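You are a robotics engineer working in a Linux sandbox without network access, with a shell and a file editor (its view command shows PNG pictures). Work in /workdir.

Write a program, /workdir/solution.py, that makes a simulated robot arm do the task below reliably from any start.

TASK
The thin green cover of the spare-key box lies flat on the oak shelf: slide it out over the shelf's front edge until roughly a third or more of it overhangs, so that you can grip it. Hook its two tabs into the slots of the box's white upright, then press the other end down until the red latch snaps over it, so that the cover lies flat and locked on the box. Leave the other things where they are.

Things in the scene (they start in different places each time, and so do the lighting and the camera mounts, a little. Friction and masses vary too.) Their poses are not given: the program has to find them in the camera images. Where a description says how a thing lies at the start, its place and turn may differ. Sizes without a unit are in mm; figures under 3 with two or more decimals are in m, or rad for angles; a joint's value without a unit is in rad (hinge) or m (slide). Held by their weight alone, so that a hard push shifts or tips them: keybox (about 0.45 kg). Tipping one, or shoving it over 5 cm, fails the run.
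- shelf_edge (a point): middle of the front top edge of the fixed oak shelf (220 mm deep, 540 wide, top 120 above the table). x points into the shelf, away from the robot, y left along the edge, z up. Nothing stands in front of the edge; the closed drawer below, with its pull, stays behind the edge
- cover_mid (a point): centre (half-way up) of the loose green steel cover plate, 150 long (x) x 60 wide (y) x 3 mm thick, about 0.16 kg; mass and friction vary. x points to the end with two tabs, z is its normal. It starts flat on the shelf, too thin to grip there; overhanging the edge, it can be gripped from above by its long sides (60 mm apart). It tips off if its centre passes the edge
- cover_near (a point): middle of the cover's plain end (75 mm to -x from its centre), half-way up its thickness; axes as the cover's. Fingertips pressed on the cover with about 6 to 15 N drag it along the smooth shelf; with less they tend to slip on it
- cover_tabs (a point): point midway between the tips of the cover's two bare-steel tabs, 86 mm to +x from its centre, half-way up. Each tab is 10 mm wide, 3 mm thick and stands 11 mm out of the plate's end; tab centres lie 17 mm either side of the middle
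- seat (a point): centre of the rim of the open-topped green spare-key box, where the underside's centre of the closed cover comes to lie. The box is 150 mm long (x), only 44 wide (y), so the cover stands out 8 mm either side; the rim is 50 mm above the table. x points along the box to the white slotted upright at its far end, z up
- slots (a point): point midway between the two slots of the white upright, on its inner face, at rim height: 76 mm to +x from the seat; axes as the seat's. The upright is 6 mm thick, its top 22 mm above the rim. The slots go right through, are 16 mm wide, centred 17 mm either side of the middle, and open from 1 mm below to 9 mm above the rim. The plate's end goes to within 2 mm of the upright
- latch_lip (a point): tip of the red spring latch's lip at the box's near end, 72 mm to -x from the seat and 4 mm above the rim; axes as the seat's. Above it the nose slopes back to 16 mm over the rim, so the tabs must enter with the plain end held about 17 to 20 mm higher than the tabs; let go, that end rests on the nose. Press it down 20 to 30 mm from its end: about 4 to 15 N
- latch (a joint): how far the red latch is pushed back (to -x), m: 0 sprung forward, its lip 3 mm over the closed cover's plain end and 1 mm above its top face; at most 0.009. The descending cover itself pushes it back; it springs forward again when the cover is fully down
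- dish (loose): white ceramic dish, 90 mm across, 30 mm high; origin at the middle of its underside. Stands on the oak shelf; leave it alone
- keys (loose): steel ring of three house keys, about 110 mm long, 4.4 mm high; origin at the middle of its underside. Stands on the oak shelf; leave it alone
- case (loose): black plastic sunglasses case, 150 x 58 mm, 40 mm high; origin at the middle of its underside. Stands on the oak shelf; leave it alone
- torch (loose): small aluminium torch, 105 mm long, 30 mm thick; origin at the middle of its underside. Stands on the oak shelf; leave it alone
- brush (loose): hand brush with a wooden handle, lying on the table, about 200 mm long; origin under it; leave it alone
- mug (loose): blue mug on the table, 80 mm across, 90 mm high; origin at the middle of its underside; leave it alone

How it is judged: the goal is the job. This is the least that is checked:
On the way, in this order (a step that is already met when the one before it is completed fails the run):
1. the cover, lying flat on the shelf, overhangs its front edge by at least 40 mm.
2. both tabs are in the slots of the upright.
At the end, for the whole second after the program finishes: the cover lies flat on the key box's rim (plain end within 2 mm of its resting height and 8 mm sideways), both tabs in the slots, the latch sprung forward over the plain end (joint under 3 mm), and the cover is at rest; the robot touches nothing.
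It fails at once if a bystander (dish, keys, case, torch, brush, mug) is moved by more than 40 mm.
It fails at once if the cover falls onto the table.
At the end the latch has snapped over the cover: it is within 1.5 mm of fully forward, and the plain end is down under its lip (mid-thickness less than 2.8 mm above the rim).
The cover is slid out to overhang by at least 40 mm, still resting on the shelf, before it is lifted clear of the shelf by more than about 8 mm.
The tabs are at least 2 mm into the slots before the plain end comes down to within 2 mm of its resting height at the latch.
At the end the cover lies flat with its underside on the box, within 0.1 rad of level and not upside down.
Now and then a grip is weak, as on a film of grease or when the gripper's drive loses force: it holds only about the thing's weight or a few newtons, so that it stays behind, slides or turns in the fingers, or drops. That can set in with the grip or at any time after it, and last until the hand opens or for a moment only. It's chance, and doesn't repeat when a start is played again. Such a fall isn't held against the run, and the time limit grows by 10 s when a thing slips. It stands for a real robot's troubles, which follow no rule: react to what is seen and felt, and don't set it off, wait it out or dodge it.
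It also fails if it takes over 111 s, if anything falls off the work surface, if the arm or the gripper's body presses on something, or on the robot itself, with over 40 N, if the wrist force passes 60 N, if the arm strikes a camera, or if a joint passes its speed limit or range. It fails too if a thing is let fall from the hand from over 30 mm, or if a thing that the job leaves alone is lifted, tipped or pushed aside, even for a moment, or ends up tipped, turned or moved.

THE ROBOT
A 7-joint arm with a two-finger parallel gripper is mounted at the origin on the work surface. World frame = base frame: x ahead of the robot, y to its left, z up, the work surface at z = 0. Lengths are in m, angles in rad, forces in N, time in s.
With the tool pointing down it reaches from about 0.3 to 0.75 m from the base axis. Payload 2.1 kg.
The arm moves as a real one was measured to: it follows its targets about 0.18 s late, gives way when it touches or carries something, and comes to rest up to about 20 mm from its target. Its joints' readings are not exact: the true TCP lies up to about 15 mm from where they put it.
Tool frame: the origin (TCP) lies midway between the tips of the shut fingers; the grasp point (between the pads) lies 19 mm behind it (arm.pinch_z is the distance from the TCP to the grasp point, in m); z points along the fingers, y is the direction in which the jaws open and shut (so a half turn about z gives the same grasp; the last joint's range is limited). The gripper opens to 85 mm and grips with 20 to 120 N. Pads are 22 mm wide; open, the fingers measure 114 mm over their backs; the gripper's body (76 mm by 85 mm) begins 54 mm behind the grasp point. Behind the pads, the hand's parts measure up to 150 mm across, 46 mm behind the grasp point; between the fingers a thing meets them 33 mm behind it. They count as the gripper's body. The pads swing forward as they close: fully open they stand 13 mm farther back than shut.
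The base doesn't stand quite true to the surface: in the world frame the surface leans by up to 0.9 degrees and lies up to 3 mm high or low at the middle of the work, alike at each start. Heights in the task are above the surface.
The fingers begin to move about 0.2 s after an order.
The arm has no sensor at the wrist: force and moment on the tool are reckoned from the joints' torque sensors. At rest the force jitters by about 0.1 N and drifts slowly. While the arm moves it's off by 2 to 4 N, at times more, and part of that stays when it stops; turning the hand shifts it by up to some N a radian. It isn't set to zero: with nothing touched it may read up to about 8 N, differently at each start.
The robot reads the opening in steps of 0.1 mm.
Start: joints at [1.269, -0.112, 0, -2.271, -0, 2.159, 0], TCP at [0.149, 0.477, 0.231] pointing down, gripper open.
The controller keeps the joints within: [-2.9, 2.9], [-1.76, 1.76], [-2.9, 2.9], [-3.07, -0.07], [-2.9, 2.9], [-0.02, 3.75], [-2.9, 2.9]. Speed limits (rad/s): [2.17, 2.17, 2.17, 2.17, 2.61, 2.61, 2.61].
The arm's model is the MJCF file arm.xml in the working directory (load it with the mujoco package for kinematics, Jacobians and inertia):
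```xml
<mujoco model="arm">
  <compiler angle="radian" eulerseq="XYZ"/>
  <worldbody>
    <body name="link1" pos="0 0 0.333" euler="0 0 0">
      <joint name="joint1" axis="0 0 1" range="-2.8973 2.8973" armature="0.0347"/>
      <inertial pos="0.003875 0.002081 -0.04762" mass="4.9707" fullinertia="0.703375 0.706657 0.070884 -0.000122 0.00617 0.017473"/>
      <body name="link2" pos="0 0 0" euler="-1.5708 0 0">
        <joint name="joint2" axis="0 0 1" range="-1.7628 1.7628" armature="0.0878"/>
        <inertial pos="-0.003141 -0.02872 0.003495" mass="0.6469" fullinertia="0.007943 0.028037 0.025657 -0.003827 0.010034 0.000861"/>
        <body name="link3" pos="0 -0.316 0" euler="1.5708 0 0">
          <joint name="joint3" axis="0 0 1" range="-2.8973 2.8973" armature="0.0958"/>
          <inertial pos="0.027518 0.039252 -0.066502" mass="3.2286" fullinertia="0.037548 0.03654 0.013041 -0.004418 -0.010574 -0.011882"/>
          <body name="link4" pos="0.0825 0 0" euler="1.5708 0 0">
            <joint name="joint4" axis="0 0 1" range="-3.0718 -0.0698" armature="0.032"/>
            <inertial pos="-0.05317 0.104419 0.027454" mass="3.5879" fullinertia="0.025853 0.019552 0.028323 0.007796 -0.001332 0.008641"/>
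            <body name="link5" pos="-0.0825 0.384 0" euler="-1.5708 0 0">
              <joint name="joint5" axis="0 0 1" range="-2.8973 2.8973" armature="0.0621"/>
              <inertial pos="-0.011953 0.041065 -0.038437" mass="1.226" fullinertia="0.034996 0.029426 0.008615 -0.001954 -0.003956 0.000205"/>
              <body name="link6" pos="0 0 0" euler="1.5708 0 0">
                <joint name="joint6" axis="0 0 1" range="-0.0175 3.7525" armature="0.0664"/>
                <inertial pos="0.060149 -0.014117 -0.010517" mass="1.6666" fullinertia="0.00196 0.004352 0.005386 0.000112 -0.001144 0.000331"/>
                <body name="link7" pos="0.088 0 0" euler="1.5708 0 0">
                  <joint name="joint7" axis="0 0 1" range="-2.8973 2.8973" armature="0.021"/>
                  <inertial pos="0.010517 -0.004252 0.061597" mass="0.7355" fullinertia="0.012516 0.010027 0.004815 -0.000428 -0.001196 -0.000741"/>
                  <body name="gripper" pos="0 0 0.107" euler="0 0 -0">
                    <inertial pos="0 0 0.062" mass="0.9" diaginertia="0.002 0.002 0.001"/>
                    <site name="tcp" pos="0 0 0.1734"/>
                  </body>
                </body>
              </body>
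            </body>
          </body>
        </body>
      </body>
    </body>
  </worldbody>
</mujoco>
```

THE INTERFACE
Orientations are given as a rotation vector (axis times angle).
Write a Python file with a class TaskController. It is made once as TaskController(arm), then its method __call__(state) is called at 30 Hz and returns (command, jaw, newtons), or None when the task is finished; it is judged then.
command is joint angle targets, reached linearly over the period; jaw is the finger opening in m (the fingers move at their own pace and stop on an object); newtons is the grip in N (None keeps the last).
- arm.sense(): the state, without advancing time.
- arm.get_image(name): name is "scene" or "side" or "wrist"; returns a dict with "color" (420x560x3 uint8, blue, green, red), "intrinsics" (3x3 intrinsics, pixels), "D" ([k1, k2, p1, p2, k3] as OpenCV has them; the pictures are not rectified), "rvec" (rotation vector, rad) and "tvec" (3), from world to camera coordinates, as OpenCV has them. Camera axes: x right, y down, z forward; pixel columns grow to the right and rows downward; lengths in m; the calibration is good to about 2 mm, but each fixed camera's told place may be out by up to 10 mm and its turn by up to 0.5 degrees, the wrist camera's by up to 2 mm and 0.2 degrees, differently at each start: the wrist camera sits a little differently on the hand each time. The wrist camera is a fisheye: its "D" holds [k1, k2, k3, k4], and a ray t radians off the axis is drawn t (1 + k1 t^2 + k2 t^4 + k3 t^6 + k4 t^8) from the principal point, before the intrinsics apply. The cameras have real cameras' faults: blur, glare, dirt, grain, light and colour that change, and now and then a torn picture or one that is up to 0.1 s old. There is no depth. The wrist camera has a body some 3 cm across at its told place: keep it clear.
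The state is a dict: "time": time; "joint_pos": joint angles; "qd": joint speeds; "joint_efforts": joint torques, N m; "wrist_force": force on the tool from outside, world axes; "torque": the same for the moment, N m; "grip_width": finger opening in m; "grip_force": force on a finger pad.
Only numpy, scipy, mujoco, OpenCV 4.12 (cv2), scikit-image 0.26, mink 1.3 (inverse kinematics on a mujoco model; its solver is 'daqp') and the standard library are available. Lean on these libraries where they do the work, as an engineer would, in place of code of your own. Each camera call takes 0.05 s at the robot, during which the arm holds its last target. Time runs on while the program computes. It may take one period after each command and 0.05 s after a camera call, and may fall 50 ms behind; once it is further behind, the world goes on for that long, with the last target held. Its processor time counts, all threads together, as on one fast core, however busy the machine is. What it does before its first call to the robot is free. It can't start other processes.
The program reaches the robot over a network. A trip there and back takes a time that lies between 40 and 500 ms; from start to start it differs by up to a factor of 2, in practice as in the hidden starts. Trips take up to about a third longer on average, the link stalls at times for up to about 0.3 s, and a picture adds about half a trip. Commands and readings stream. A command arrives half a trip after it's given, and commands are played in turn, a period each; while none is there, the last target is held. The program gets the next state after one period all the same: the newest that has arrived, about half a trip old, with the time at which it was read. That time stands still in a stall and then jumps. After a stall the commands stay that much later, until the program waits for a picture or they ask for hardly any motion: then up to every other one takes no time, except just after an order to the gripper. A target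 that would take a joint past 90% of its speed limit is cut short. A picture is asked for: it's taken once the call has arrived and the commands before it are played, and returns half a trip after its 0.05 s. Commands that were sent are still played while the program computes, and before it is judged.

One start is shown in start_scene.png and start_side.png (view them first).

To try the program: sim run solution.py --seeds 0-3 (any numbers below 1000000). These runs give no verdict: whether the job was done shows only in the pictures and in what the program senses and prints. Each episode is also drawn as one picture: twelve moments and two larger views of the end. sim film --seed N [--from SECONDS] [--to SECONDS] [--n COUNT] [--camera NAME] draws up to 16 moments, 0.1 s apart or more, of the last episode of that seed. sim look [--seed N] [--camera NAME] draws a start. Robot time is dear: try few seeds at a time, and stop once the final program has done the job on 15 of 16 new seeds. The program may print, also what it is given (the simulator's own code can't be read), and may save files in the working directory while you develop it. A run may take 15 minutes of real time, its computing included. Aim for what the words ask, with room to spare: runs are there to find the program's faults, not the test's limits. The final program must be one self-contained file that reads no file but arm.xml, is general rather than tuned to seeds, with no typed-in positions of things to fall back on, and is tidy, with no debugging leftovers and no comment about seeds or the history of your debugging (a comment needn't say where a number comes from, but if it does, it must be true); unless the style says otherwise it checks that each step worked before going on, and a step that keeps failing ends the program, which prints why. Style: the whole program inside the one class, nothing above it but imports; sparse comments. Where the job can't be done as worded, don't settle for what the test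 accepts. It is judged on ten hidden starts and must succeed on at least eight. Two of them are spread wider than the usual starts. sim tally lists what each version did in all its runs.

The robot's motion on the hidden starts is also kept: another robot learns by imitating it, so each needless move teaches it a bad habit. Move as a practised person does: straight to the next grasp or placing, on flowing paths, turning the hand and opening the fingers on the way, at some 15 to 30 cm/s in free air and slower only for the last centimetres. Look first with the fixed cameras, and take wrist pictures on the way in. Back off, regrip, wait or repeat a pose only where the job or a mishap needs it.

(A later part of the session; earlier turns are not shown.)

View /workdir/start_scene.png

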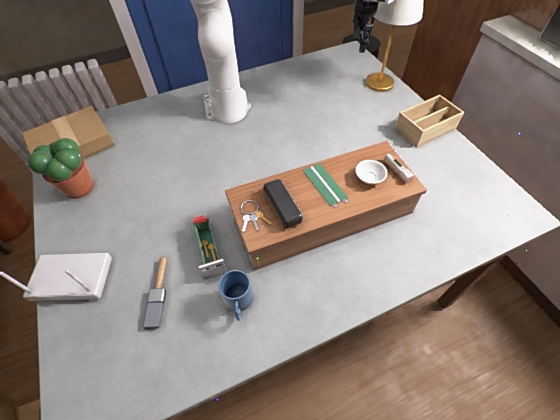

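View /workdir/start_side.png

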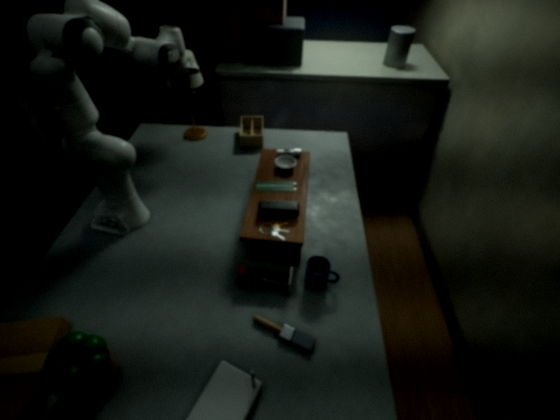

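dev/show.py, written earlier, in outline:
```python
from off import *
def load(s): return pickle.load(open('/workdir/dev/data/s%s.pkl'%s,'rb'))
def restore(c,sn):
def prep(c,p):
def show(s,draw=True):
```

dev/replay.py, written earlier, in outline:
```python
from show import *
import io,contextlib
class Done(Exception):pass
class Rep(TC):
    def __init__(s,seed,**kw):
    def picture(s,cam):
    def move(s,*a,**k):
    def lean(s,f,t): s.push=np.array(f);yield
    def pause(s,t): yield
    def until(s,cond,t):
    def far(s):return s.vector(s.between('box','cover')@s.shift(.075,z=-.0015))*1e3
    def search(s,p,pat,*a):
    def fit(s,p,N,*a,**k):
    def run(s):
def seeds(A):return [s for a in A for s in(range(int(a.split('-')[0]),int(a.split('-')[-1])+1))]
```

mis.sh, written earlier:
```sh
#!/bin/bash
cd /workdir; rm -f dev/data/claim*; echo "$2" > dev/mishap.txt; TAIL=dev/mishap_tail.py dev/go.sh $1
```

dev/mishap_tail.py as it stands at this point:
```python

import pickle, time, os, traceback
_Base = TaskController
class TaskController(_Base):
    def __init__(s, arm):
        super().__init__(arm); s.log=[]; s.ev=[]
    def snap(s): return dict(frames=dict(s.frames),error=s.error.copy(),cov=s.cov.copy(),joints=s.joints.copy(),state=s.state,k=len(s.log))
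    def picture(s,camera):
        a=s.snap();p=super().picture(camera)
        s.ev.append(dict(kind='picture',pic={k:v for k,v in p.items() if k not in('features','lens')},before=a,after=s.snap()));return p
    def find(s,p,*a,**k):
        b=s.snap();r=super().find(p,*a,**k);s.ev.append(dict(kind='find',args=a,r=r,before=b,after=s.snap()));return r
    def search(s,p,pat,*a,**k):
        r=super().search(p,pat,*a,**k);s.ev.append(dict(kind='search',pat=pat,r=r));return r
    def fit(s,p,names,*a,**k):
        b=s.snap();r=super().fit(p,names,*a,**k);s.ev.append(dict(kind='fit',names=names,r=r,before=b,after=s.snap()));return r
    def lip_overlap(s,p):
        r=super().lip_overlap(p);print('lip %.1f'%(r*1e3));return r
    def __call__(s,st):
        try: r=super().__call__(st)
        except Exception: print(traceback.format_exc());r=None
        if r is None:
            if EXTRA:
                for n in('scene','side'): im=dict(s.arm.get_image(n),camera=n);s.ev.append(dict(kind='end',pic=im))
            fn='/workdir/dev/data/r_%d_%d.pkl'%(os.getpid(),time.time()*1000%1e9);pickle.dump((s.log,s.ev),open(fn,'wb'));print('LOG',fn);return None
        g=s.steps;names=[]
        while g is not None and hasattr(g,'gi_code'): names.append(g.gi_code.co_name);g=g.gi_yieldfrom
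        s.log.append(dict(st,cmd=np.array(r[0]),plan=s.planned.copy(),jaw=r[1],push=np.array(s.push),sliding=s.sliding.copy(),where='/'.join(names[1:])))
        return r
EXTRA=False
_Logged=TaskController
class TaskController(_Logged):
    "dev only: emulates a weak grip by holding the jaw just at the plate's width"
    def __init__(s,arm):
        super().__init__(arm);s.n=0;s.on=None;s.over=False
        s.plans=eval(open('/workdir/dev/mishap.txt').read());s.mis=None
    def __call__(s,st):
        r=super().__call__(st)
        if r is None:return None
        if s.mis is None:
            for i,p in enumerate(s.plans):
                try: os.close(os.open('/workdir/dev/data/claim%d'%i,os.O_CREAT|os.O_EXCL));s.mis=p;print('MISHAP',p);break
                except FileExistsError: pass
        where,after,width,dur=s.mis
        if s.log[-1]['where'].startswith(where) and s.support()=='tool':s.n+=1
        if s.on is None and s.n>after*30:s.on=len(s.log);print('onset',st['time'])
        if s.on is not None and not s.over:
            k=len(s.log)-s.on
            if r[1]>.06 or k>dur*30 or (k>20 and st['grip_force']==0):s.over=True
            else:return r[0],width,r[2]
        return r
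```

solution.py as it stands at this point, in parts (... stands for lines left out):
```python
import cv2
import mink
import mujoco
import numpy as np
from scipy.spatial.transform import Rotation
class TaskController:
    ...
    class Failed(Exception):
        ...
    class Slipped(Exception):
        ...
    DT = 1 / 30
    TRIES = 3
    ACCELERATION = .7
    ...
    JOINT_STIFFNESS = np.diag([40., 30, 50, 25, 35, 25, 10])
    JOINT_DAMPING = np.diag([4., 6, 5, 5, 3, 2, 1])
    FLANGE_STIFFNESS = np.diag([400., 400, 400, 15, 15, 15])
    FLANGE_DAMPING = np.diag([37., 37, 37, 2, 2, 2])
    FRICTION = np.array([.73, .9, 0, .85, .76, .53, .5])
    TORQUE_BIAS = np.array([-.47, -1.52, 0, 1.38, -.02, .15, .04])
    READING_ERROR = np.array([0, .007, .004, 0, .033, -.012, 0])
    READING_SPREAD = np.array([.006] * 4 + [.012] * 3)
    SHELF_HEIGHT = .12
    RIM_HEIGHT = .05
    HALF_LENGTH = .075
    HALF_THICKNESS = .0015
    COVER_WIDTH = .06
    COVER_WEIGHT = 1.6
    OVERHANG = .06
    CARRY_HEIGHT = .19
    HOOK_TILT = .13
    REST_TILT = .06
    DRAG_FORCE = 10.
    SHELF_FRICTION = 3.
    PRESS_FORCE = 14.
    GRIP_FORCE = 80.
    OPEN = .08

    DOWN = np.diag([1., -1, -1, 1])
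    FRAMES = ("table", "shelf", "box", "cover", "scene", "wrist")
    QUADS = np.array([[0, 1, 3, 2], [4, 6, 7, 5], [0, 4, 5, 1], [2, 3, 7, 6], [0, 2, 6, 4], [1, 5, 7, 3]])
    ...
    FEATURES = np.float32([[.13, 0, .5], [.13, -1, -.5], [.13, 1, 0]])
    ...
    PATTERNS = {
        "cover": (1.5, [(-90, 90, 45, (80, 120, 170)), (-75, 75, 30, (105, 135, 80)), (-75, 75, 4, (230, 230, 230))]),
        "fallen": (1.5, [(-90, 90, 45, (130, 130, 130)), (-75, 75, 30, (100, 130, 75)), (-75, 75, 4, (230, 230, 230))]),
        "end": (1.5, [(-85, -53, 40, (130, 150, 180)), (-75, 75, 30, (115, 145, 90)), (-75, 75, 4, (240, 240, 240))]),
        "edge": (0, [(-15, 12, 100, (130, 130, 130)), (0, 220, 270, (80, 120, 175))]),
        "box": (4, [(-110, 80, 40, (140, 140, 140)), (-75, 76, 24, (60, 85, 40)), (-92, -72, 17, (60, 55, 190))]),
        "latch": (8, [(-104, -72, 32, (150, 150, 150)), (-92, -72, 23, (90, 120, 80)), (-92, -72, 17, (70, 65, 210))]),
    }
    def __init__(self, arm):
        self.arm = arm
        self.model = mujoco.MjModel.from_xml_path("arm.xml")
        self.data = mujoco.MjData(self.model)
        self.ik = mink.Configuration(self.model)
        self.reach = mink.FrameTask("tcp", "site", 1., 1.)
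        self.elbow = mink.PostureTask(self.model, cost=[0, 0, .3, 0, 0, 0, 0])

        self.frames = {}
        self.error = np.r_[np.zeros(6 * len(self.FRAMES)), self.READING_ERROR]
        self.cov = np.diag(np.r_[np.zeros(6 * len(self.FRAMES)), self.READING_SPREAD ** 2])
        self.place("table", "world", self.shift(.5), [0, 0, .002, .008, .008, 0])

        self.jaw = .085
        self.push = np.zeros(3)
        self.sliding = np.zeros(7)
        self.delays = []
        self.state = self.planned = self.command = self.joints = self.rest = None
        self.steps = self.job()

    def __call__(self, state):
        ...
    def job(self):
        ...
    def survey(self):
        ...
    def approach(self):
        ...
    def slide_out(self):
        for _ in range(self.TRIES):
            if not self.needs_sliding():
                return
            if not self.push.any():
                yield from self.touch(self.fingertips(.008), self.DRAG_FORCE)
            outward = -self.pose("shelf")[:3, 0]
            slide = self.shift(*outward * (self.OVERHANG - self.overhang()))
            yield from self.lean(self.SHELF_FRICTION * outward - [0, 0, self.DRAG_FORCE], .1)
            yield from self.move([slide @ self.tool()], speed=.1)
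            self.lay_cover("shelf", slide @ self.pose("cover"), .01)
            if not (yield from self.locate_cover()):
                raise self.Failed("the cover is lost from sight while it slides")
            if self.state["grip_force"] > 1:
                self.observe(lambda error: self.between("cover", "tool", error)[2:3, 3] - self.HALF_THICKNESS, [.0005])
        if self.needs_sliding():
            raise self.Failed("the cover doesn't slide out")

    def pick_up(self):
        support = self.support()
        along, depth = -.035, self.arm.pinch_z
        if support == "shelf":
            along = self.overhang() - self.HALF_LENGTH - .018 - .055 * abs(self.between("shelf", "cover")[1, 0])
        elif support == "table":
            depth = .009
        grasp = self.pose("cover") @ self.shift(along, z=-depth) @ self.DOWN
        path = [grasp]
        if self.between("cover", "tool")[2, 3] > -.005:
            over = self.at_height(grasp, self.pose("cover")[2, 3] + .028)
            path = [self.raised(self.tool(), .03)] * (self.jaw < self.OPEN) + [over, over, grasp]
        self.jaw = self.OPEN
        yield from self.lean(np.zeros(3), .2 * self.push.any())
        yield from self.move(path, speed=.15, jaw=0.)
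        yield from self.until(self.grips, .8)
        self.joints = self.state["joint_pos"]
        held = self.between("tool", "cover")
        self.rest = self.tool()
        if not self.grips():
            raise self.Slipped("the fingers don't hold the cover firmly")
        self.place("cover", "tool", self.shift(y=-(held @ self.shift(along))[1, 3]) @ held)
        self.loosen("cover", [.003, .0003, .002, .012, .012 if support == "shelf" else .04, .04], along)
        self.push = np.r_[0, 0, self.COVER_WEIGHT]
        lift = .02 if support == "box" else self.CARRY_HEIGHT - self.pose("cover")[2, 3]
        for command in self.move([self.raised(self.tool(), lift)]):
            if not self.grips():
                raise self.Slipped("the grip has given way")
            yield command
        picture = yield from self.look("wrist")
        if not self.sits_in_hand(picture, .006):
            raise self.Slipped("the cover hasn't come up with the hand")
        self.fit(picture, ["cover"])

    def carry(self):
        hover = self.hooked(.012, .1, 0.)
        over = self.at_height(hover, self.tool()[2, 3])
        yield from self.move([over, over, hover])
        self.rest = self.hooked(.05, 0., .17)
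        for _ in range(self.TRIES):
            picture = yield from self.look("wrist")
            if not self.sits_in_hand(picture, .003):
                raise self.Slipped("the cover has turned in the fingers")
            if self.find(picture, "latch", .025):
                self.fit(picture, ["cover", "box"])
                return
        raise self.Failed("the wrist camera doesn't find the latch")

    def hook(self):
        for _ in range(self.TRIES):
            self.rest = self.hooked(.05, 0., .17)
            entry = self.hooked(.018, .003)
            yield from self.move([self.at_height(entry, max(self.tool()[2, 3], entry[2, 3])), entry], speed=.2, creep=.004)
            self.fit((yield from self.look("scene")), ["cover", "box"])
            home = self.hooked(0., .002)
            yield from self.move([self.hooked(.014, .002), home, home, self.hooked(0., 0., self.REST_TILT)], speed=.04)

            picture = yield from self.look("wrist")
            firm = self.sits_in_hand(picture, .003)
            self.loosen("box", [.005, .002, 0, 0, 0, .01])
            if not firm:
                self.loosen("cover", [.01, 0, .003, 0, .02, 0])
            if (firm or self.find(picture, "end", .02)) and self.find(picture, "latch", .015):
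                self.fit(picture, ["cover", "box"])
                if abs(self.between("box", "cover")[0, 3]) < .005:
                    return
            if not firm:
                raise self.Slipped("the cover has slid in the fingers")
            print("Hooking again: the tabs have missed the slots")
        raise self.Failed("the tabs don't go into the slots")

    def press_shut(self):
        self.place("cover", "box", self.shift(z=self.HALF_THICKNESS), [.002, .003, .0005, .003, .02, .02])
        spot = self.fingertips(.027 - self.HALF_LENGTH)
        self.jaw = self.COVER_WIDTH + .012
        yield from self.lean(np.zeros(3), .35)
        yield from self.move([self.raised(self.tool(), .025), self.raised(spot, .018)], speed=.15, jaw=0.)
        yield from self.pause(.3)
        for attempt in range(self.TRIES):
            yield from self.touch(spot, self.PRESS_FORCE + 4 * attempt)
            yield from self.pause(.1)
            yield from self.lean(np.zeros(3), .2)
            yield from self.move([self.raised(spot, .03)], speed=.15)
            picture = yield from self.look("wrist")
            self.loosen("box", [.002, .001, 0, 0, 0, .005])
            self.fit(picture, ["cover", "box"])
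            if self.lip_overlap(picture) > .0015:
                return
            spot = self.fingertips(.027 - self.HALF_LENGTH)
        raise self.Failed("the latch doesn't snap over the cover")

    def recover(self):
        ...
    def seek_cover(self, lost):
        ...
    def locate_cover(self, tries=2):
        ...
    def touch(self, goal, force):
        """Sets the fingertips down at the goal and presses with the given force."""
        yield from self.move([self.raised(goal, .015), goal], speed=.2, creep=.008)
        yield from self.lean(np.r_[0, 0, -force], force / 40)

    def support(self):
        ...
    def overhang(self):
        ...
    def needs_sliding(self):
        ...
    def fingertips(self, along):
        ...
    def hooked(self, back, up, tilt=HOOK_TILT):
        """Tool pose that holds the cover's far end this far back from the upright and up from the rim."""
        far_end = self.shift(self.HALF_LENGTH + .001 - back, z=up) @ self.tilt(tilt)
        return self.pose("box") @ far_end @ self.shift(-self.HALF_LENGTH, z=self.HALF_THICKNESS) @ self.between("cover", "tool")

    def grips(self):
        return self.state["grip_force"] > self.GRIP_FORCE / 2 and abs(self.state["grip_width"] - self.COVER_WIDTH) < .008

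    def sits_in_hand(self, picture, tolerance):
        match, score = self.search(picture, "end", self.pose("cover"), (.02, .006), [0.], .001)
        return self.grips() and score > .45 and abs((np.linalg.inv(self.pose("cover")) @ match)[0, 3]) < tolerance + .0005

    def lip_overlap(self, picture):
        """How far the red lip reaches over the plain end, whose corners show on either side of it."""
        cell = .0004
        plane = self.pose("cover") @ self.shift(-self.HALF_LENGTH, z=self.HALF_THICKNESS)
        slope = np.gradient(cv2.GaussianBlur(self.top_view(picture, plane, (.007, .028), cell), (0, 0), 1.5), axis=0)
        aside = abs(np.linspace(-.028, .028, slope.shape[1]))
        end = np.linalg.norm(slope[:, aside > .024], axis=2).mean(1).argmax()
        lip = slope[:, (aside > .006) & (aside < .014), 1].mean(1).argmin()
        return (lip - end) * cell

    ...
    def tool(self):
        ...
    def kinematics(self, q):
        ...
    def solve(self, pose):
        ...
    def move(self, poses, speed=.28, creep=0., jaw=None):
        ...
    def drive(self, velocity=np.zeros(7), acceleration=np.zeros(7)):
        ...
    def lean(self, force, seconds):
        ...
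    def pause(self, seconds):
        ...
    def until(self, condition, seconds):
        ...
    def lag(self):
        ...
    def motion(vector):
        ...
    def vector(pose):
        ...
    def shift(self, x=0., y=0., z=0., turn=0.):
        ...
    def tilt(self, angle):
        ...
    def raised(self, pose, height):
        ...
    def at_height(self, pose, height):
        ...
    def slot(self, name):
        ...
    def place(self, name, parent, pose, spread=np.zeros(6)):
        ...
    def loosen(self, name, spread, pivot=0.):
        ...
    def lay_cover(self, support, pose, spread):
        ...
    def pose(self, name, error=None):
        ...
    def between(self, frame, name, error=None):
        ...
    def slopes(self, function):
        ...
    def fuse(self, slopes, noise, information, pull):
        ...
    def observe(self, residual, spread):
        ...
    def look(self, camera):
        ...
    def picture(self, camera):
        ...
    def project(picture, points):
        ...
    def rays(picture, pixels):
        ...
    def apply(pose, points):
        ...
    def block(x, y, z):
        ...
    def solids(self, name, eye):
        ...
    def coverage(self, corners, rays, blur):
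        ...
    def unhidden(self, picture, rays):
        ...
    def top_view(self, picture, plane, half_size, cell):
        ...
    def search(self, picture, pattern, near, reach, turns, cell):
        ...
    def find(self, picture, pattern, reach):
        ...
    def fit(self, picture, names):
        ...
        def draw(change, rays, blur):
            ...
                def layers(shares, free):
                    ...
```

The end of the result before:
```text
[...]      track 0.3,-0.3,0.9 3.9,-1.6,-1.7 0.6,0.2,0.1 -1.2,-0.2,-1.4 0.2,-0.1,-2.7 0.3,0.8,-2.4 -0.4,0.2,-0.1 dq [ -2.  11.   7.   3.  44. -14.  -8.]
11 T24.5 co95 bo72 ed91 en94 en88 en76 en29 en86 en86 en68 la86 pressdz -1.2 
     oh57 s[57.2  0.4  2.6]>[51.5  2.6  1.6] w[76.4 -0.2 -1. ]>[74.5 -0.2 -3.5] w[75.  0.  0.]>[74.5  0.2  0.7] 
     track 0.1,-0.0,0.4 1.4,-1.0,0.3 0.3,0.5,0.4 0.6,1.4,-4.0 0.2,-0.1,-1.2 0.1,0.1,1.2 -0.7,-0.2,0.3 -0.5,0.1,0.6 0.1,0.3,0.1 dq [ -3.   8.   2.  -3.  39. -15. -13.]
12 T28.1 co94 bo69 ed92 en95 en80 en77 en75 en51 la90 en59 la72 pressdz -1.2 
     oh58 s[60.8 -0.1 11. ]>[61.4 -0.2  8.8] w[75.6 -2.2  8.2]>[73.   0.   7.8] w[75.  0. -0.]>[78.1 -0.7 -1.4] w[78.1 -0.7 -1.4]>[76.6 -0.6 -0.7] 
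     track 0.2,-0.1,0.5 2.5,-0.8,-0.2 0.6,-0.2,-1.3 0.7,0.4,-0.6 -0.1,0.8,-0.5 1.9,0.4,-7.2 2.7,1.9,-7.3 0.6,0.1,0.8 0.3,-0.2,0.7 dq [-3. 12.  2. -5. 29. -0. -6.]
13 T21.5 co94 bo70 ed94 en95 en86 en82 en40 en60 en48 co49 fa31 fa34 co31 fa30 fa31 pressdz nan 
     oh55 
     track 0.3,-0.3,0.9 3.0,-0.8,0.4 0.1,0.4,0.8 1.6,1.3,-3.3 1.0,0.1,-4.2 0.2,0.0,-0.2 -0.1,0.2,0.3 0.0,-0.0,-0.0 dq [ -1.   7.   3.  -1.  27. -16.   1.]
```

```bash
cd /workdir; sim film --seed 13 --from 11.8 --to 21 --n 16 --camera side; cd dev; python show.py 12 8 29
```

View /workdir/pics/film_16_13.png

View /workdir/dev/w.png

```text
picture: /workdir/pics/part_2_13.png
t=0.3 scene  track [0. 0. 0. 0. 0. 0.]
      search cover 0.94
      search box 0.69
      search edge 0.92
      fit ['cover', 'shelf'] True [-129.6  496.7   93.    -6.5   38.2 1354.5] -> [-129.4  495.3   93.7   -9.2   36.4 1306.7] oh -29.5
      fit ['box'] True [-620.9  634.5  172.1   -6.6   37.7 1454.5] -> [-621.1  634.6  171.6   -6.3   34.8 1500.1] 
t=4.1 wrist approach/locate_cover/look/pause track [ 0.2 -0.1  0.5  0.2  0.2  0.3]
      search end 0.95
      find ['cover'] True [-8.1 -0.2 71.  -0.2 -0.2 -0.4] -> [-19.3  -4.1  73.   -1.2 -10.8  -2.4] 
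      fit ['cover', 'shelf'] True [-19.3  -4.1  73.   -1.2 -10.8  -2.4] -> [-19.2  -4.3  69.9  -2.8 -12.6  -2.7] oh -29.8
t=7.5 wrist slide_out/locate_cover/look/pause track [ 2.5 -0.8 -0.2 -0.5  3.4 -0.7]
      search end 0.80
      find ['cover'] True [-10.5   0.8   1.7   0.4  -3.3   0.7] -> [-8.6  0.8  1.7  0.4 -3.5  0.7] 
      fit ['cover', 'shelf'] True [-8.6  0.8  1.7  0.4 -3.5  0.7] -> [-8.2  1.2  1.1  2.   2.2 10.7] oh 57.6
t=13.0 wrist recover/locate_cover/look/pause track [ 0.6 -0.2 -1.3 -0.3  1.1 -0.4]
      search end 0.77
      find ['cover'] True [ 34.4   0.2 -17.3   0.2  -1.    0.9] -> [ 34.4  -0.7 -17.3   0.2  -1.    1.2] 
      fit ['cover', 'shelf'] True [ 34.4  -0.7 -17.3   0.2  -1.    1.2] -> [ 35.1  -0.7 -17.2  -1.5   3.3   0.3] oh 58.0
t=15.3 wrist pick_up/look/pause track [ 0.7  0.4 -0.6 -1.9  1.7 -0.7]
      search end 0.75
      fit ['cover'] True [ 34.6   0.  -17.2  -0.4  -1.4   0. ] -> [ 35.3   0.1 -15.7  -0.2  -4.2   3.6] 
t=18.4 wrist carry/look/pause track [-0.1  0.8 -0.5 -1.7 -0.6 -1.4]
      search end 0.51
      search latch 0.90
      find ['cover'] True [ 64.   -0.6 100.5  -1.6   0.5   1.5] -> [60.9  3.  98.3  0.9  4.9  2.1] 
      fit ['cover', 'box'] True [60.9  3.  98.3  0.9  4.9  2.1] -> [60.2  3.7 96.9  9.6  8.  -3.5] 
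t=20.2 scene hook/look/pause track [ 1.9  0.4 -7.2 -2.7 10.  -0. ]
      fit ['cover', 'box'] True [ 60.8  -0.1  11.   -2.4 119.9   0.5] -> [ 61.4  -0.2   8.8   8.3 122.9  -0.7] 
t=21.8 wrist hook/look/pause track [ 2.7  1.9 -7.3 -6.2  9.4 -1.1]
      search end 0.59
      search latch 0.72
      find ['cover'] True [79.1 -1.3  8.2 -5.9 50.5  1.5] -> [75.6 -2.2  8.2 -5.7 50.6  3.4] 
      fit ['cover', 'box'] True [75.6 -2.2  8.2 -5.7 50.6  3.4] -> [73.   0.   7.8 -1.8 50.2 16.8] 
t=25.8 wrist press_shut/look/pause track [ 0.6  0.1  0.8 -1.2  0.7 -0.4]
      fit ['cover', 'box'] True [75.  0. -0. -0.  0. -0.] -> [78.1 -0.7 -1.4  0.1 22.2 10.8] 
t=28.7 wrist press_shut/look/pause track [ 0.3 -0.2  0.7 -0.7 -0.2 -0.4]
      fit ['cover', 'box'] True [78.1 -0.7 -1.4  0.1 22.2 10.8] -> [76.6 -0.6 -0.7 -0.  10.6  7.2] 
dq [-0.0028  0.0118  0.0024 -0.0048  0.0291 -0.0002 -0.0064] table [ 0.      0.     -0.0011 -0.0094  0.0057  0.    ] scene [-0.0013 -0.0049 -0.0055  0.0008 -0.0016 -0.0029] wrist [-0.0005 -0.0001 -0.0003 -0.0008  0.0002 -0.0002]
```

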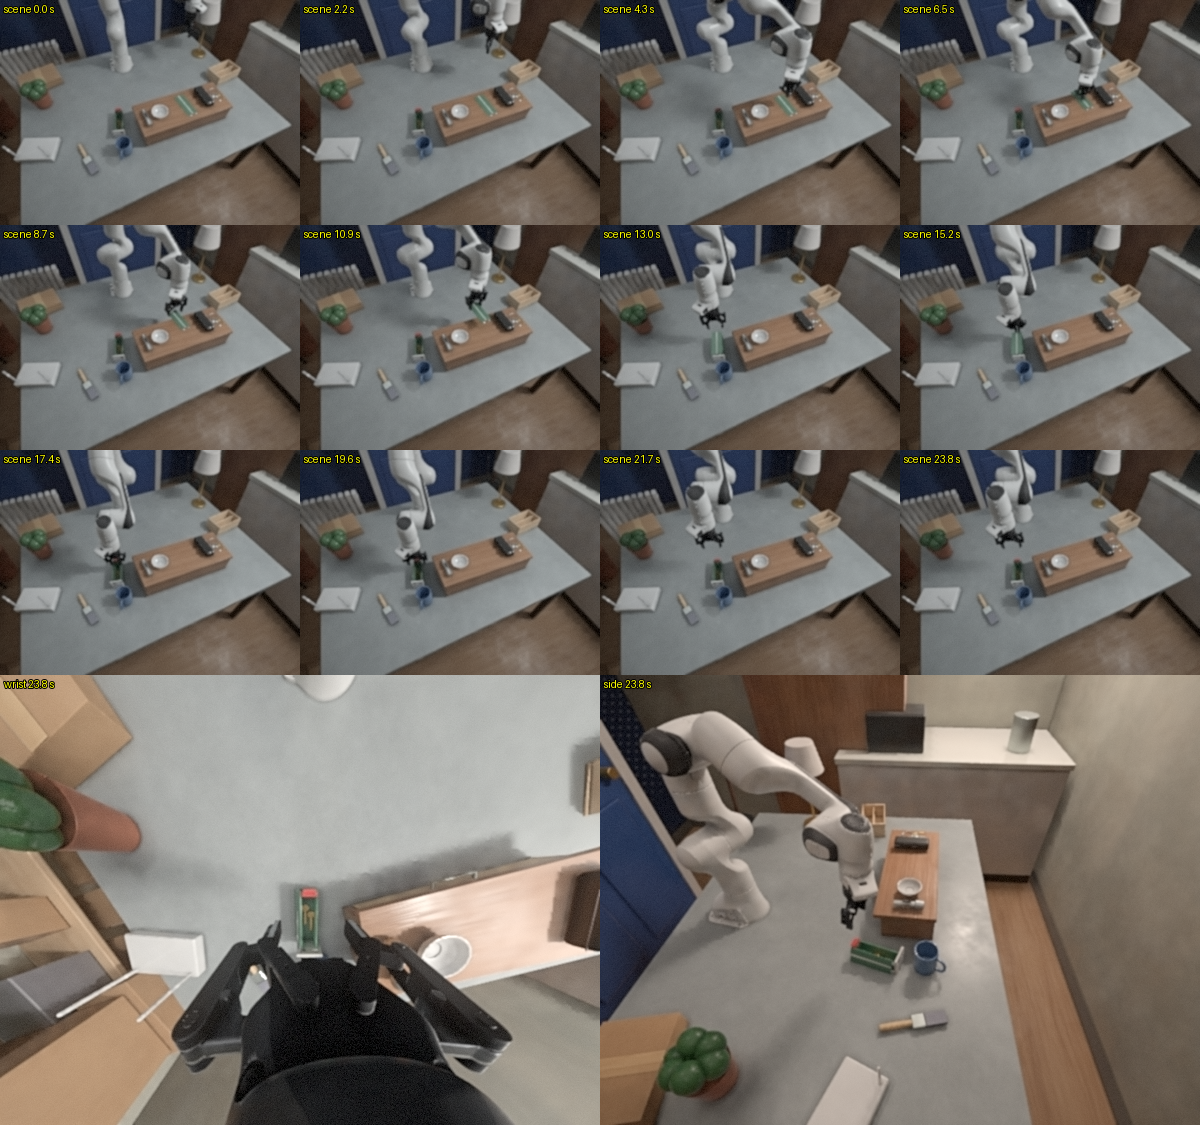

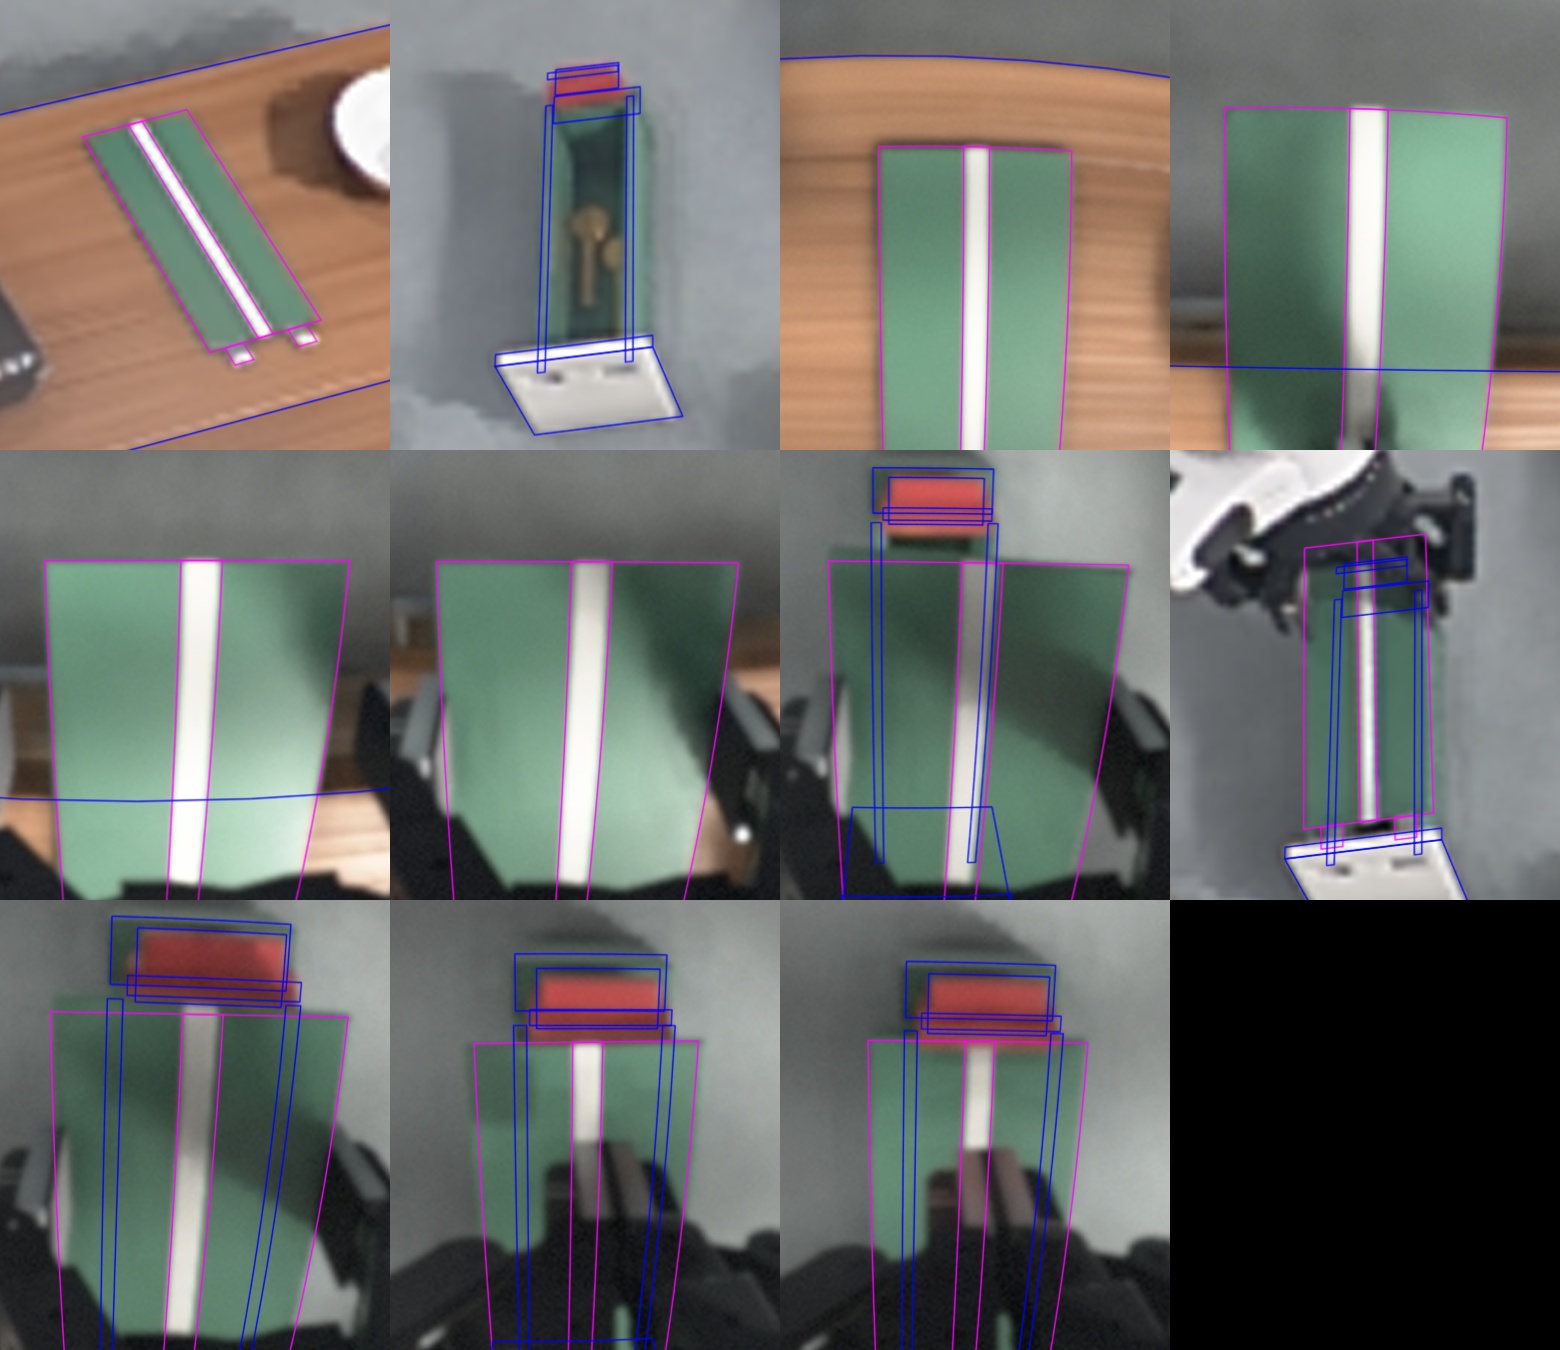

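```bash
cd /workdir/dev; python -c "
from show import *
curves(12,14,29)"
```

View /workdir/dev/v.png

View /workdir/pics/part_2_13.png

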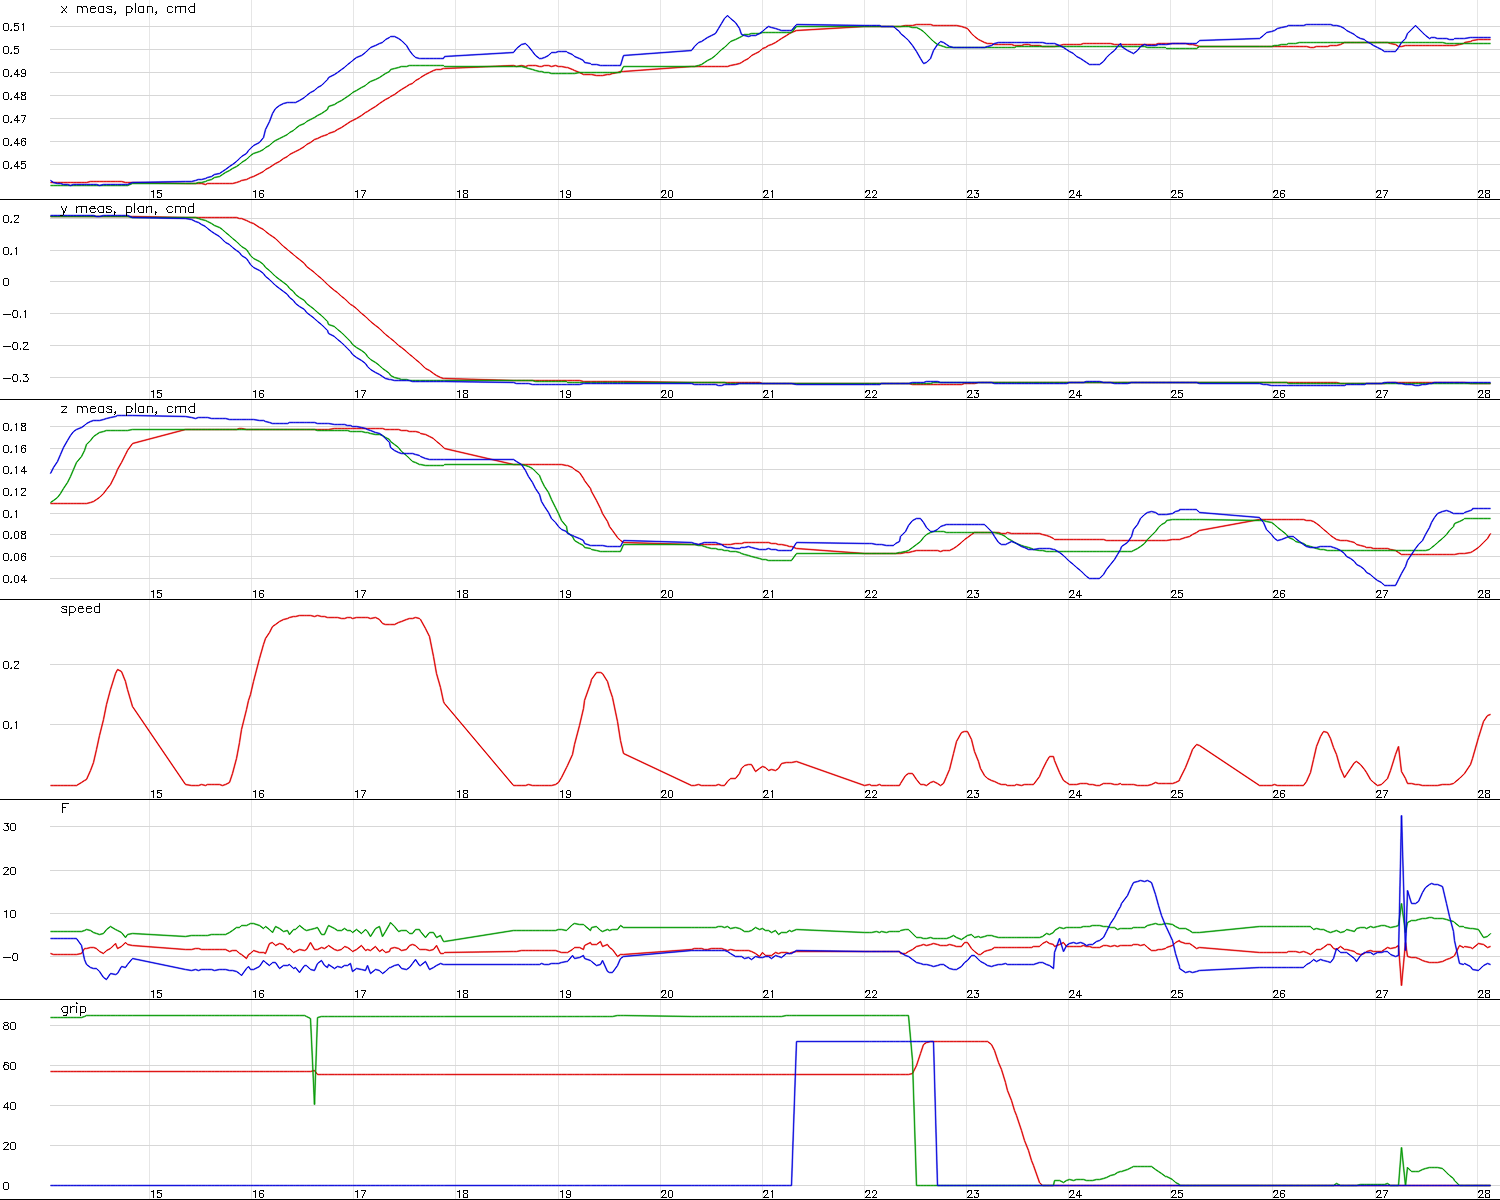

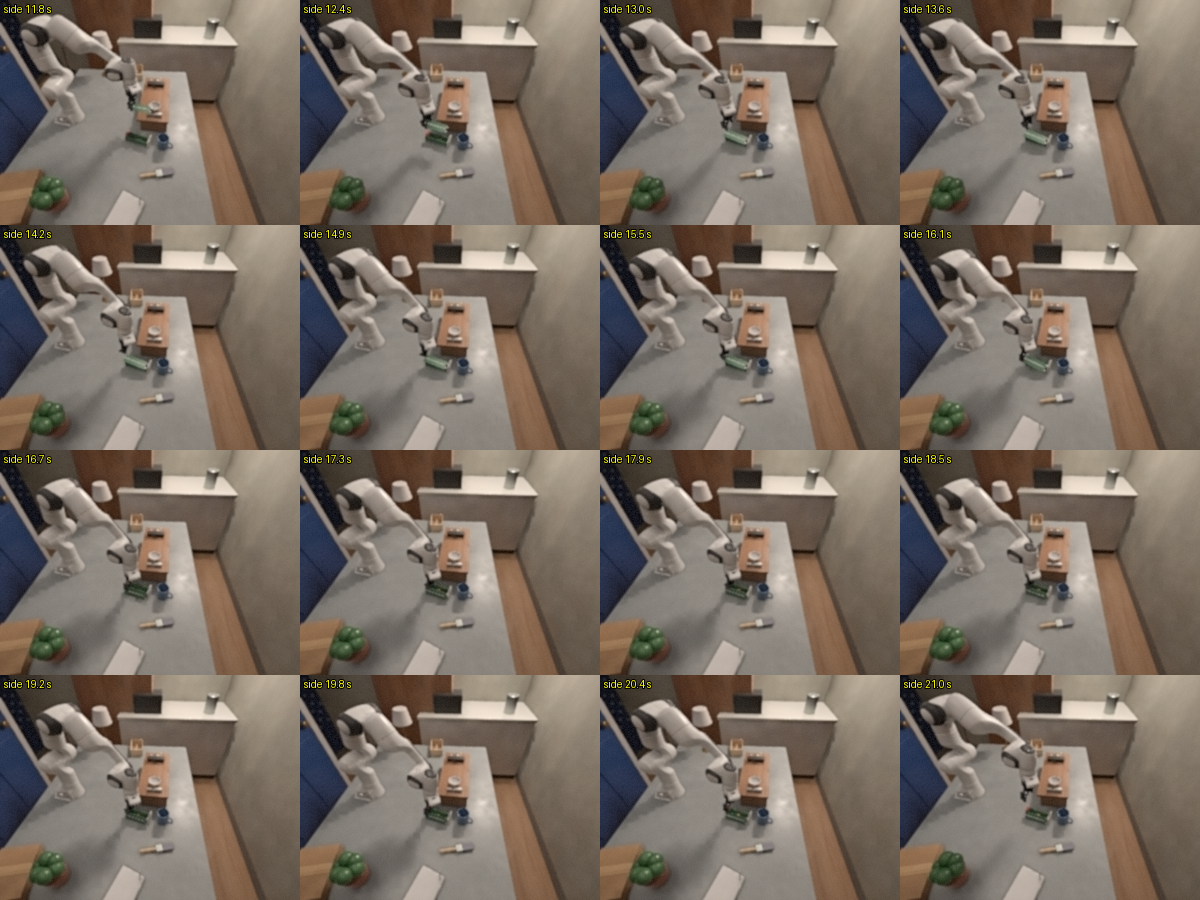

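```bash
cd /workdir; python - <<'E'
s=open('solution.py').read()
a=s.index("    def sits_in_hand(");b=s.index("    def lip_overlap(")
s=s[:a]+'''    def sits_in_hand(self, picture):
        """Whether the grip is firm and the plain end shows about where it should."""
        match, score = self.search(picture, "end", self.pose("cover"), (.02, .006), [0.], .001)
        return self.grips() and score > .45 and abs((np.linalg.inv(self.pose("cover")) @ match)[0, 3]) < .0035

    def unmoved_in_hand(self, picture):
        """Whether the opening is still the same and a trial fit leaves the cover's corners in place."""
        corners = self.block((-75, -35), (-30, 30), (1.5,))
        before = self.project(picture, self.apply(self.between("wrist", "cover"), corners))
        kept = self.error.copy(), self.cov.copy()
        self.loosen("cover", [.003, .001, .003, .05, .05, .03], self.between("cover", "tool")[0, 3])
        self.fit(picture, ["cover", "box"])
        after = self.project(picture, self.apply(self.between("wrist", "cover"), corners))
        self.error, self.cov = kept
        self.dbg = np.linalg.norm(after - before, axis=1).max(), 1e3 * (self.state["grip_width"] - self.held_width)
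        return np.linalg.norm(after - before, axis=1).max() < 2.5 and abs(self.state["grip_width"] - self.held_width) < .0006

'''+s[b:]
s=s.replace("self.sits_in_hand(picture, .006)","self.sits_in_hand(picture)").replace("self.sits_in_hand(picture, .003)","self.sits_in_hand(picture)")
s=s.replace('''        self.fit(picture, ["cover"])

''','''        self.fit(picture, ["cover"])
        self.held_width = self.state["grip_width"]

''')
s=s.replace("[.003, .0003, .002, .012, .012 if","[.0015, .0003, .0015, .012, .012 if")
s=s.replace('''            if self.find(picture, "latch", .025):
''','''            if self.find(picture, "latch", .025):
                if not self.unmoved_in_hand(picture):
                    raise self.Slipped("the cover has shifted in the fingers")
''')
s=s.replace("self.joints = self.rest = None","self.joints = None\n        self.rest = self.held_width = None")
s=s.replace('''            yield from self.touch(spot, self.PRESS_FORCE + 4 * attempt)
            yield from self.pause(.1)''','''            # A plain end that sticks on top of the nose has to be nudged towards the upright.
            yield from self.touch(spot, 3 * attempt * self.pose("box")[:3, 0] - [0, 0, self.PRESS_FORCE + 2 * attempt])
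            yield from self.pause(.15)''')
s=s.replace("self.touch(self.fingertips(.008), self.DRAG_FORCE)","self.touch(self.fingertips(.008), [0, 0, -self.DRAG_FORCE])").replace("self.lean(np.r_[0, 0, -force], force / 40)","self.lean(force, np.linalg.norm(force) / 40)").replace("PRESS_FORCE = 14.","PRESS_FORCE = 15.")
open('solution.py','w').write(s)
E
cd dev; export OMP_NUM_THREADS=1; python -c "
from replay import *
for s in (2,3,4,5,6,7,10,12):
    r=Rep(s).run();print(s,getattr(r,'dbg',None),r.msg.getvalue().strip()[:150].replace('\n','|'))"
```

```text
2 (np.float64(1.220918582065702), 0.0) The cover is latched on the box.
3 None Gripping again: the cover hasn't come up with the hand|diverged
4 (np.float64(1.4843880178303108), 0.0) The cover is latched on the box.
5 (np.float64(1.6682285782728448), 0.0) Hooking again: the tabs have missed the slots|Hooking again: the tabs have missed the slots|Hooking again: the tabs have missed the slots|the tabs don
6 (np.float64(1.4091086219303386), 0.0) The cover is latched on the box.
7 (np.float64(0.904141545602284), 0.0) The cover is latched on the box.
10 (np.float64(1.0933071513002997), 0.0) The cover is latched on the box.
12 None Gripping again: the cover hasn't come up with the hand|diverged
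```

```bash
cd /workdir/dev; export OMP_NUM_THREADS=1; python -c "
from replay import *
log,ev=load(12);c=TC(Fake())
for e in ev:
    if e['kind']=='picture':p=prep(c,e['pic'])
    if e['kind']=='find' and e['args'][0]=='latch':
        restore(c,e['after']);c.held_width=.057;print(c.unmoved_in_hand(p),c.dbg);break"
cd ..; python - <<'E'
s=open('solution.py').read()
s=s.replace('''        self.dbg = np.linalg.norm(after - before, axis=1).max(), 1e3 * (self.state["grip_width"] - self.held_width)\n''','').replace("max() < 2.5 and","max() < 3 and").replace("held_width) < .0006","held_width) < .0005")
open('solution.py','w').write(s)
s=open('dev/mishap_tail.py').read()
s=s.replace("(k>20 and st['grip_force']==0)","(k>8 and st['grip_force']==0)")
open('dev/mishap_tail.py','w').write(s)
E
dev/mis.sh 3 "[('carry',1.6,.066,.3)]"; dev/mis.sh 2 "[('carry',.55,.0597,9)]"; python dev/summ.py 3 2
```

```text
False (np.float64(7.60224104812866), -1.559999999999999)
seed 3: ran (37.36 s, 2.02 s of it while the program computed)
  peaks (forces smoothed over 0.04 s; joint_speed as a share of its limit): {'wrist_N': 20.38, 'joint_speed': 0.32}
    MISHAP ('carry', 1.6, 0.066, 0.3)
    onset 11.8417
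    Gripping again: the cover has left the fingers
    Gripping again: the cover hasn't come up with the hand
    lip 2.8
    The cover is latched on the box.
seed 3 drawn, picture: /workdir/pics/film_17_3.png
1 run
seed 2: ran (26.17 s, 1.34 s of it while the program computed)
  peaks (forces smoothed over 0.04 s; joint_speed as a share of its limit): {'wrist_N': 14.43, 'joint_speed': 0.32}
    MISHAP ('carry', 0.55, 0.0597, 9)
    onset 10.4333
    Gripping again: the cover has turned in the fingers
    lip 2.8
    The cover is latched on the box.
seed 2 drawn, picture: /workdir/pics/film_18_2.png
1 run
3 T35.4 co94 bo75 ed91 en95 en91 en83 co66 fa38 fa87 en88 en87 en88 en87 en74 la90 en67 la88 pressdz 0.2 
     oh57 s[57.7  0.9  2.6]>[57.8  0.9  3.6] w[76.2  0.  -0.4]>[73.6  0.2 -1.3] w[75.  0. -0.]>[75.4  0.5  0.1] 
     track 0.3,-0.2,0.6 1.4,-0.8,0.5 0.3,0.5,0.3 -0.4,-0.5,0.2 0.4,-0.1,-0.9 -0.8,-1.2,-0.0 -0.0,-0.3,-1.6 -0.5,-2.0,0.3 -1.1,0.6,0.3 -0.3,-0.8,0.3 -0.6,0.2,0.0 -0.1,0.3,0.3 dq [-2. 10.  5. -1. 39. -7. -7.]
2 T24.2 co93 bo69 ed87 en96 en87 en84 en31 en87 en87 en67 la85 pressdz 0.0 
     oh58 s[57.1  0.6  3.1]>[49.5  8.1  2. ] w[76.2  1.1  0.8]>[74.4  1.8 -1.5] w[75. -0. -0.]>[75.3  1.8  0.4] 
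     track 0.2,0.0,0.3 2.0,-1.1,-0.0 0.3,0.4,0.3 -0.7,-0.2,-4.8 -0.2,0.1,-1.5 -0.3,0.1,0.8 -0.9,-0.5,-0.1 -0.0,0.5,-0.4 -0.5,0.6,-0.1 dq [ -0.   8.   6.  -4.  39. -10.  -7.]
```

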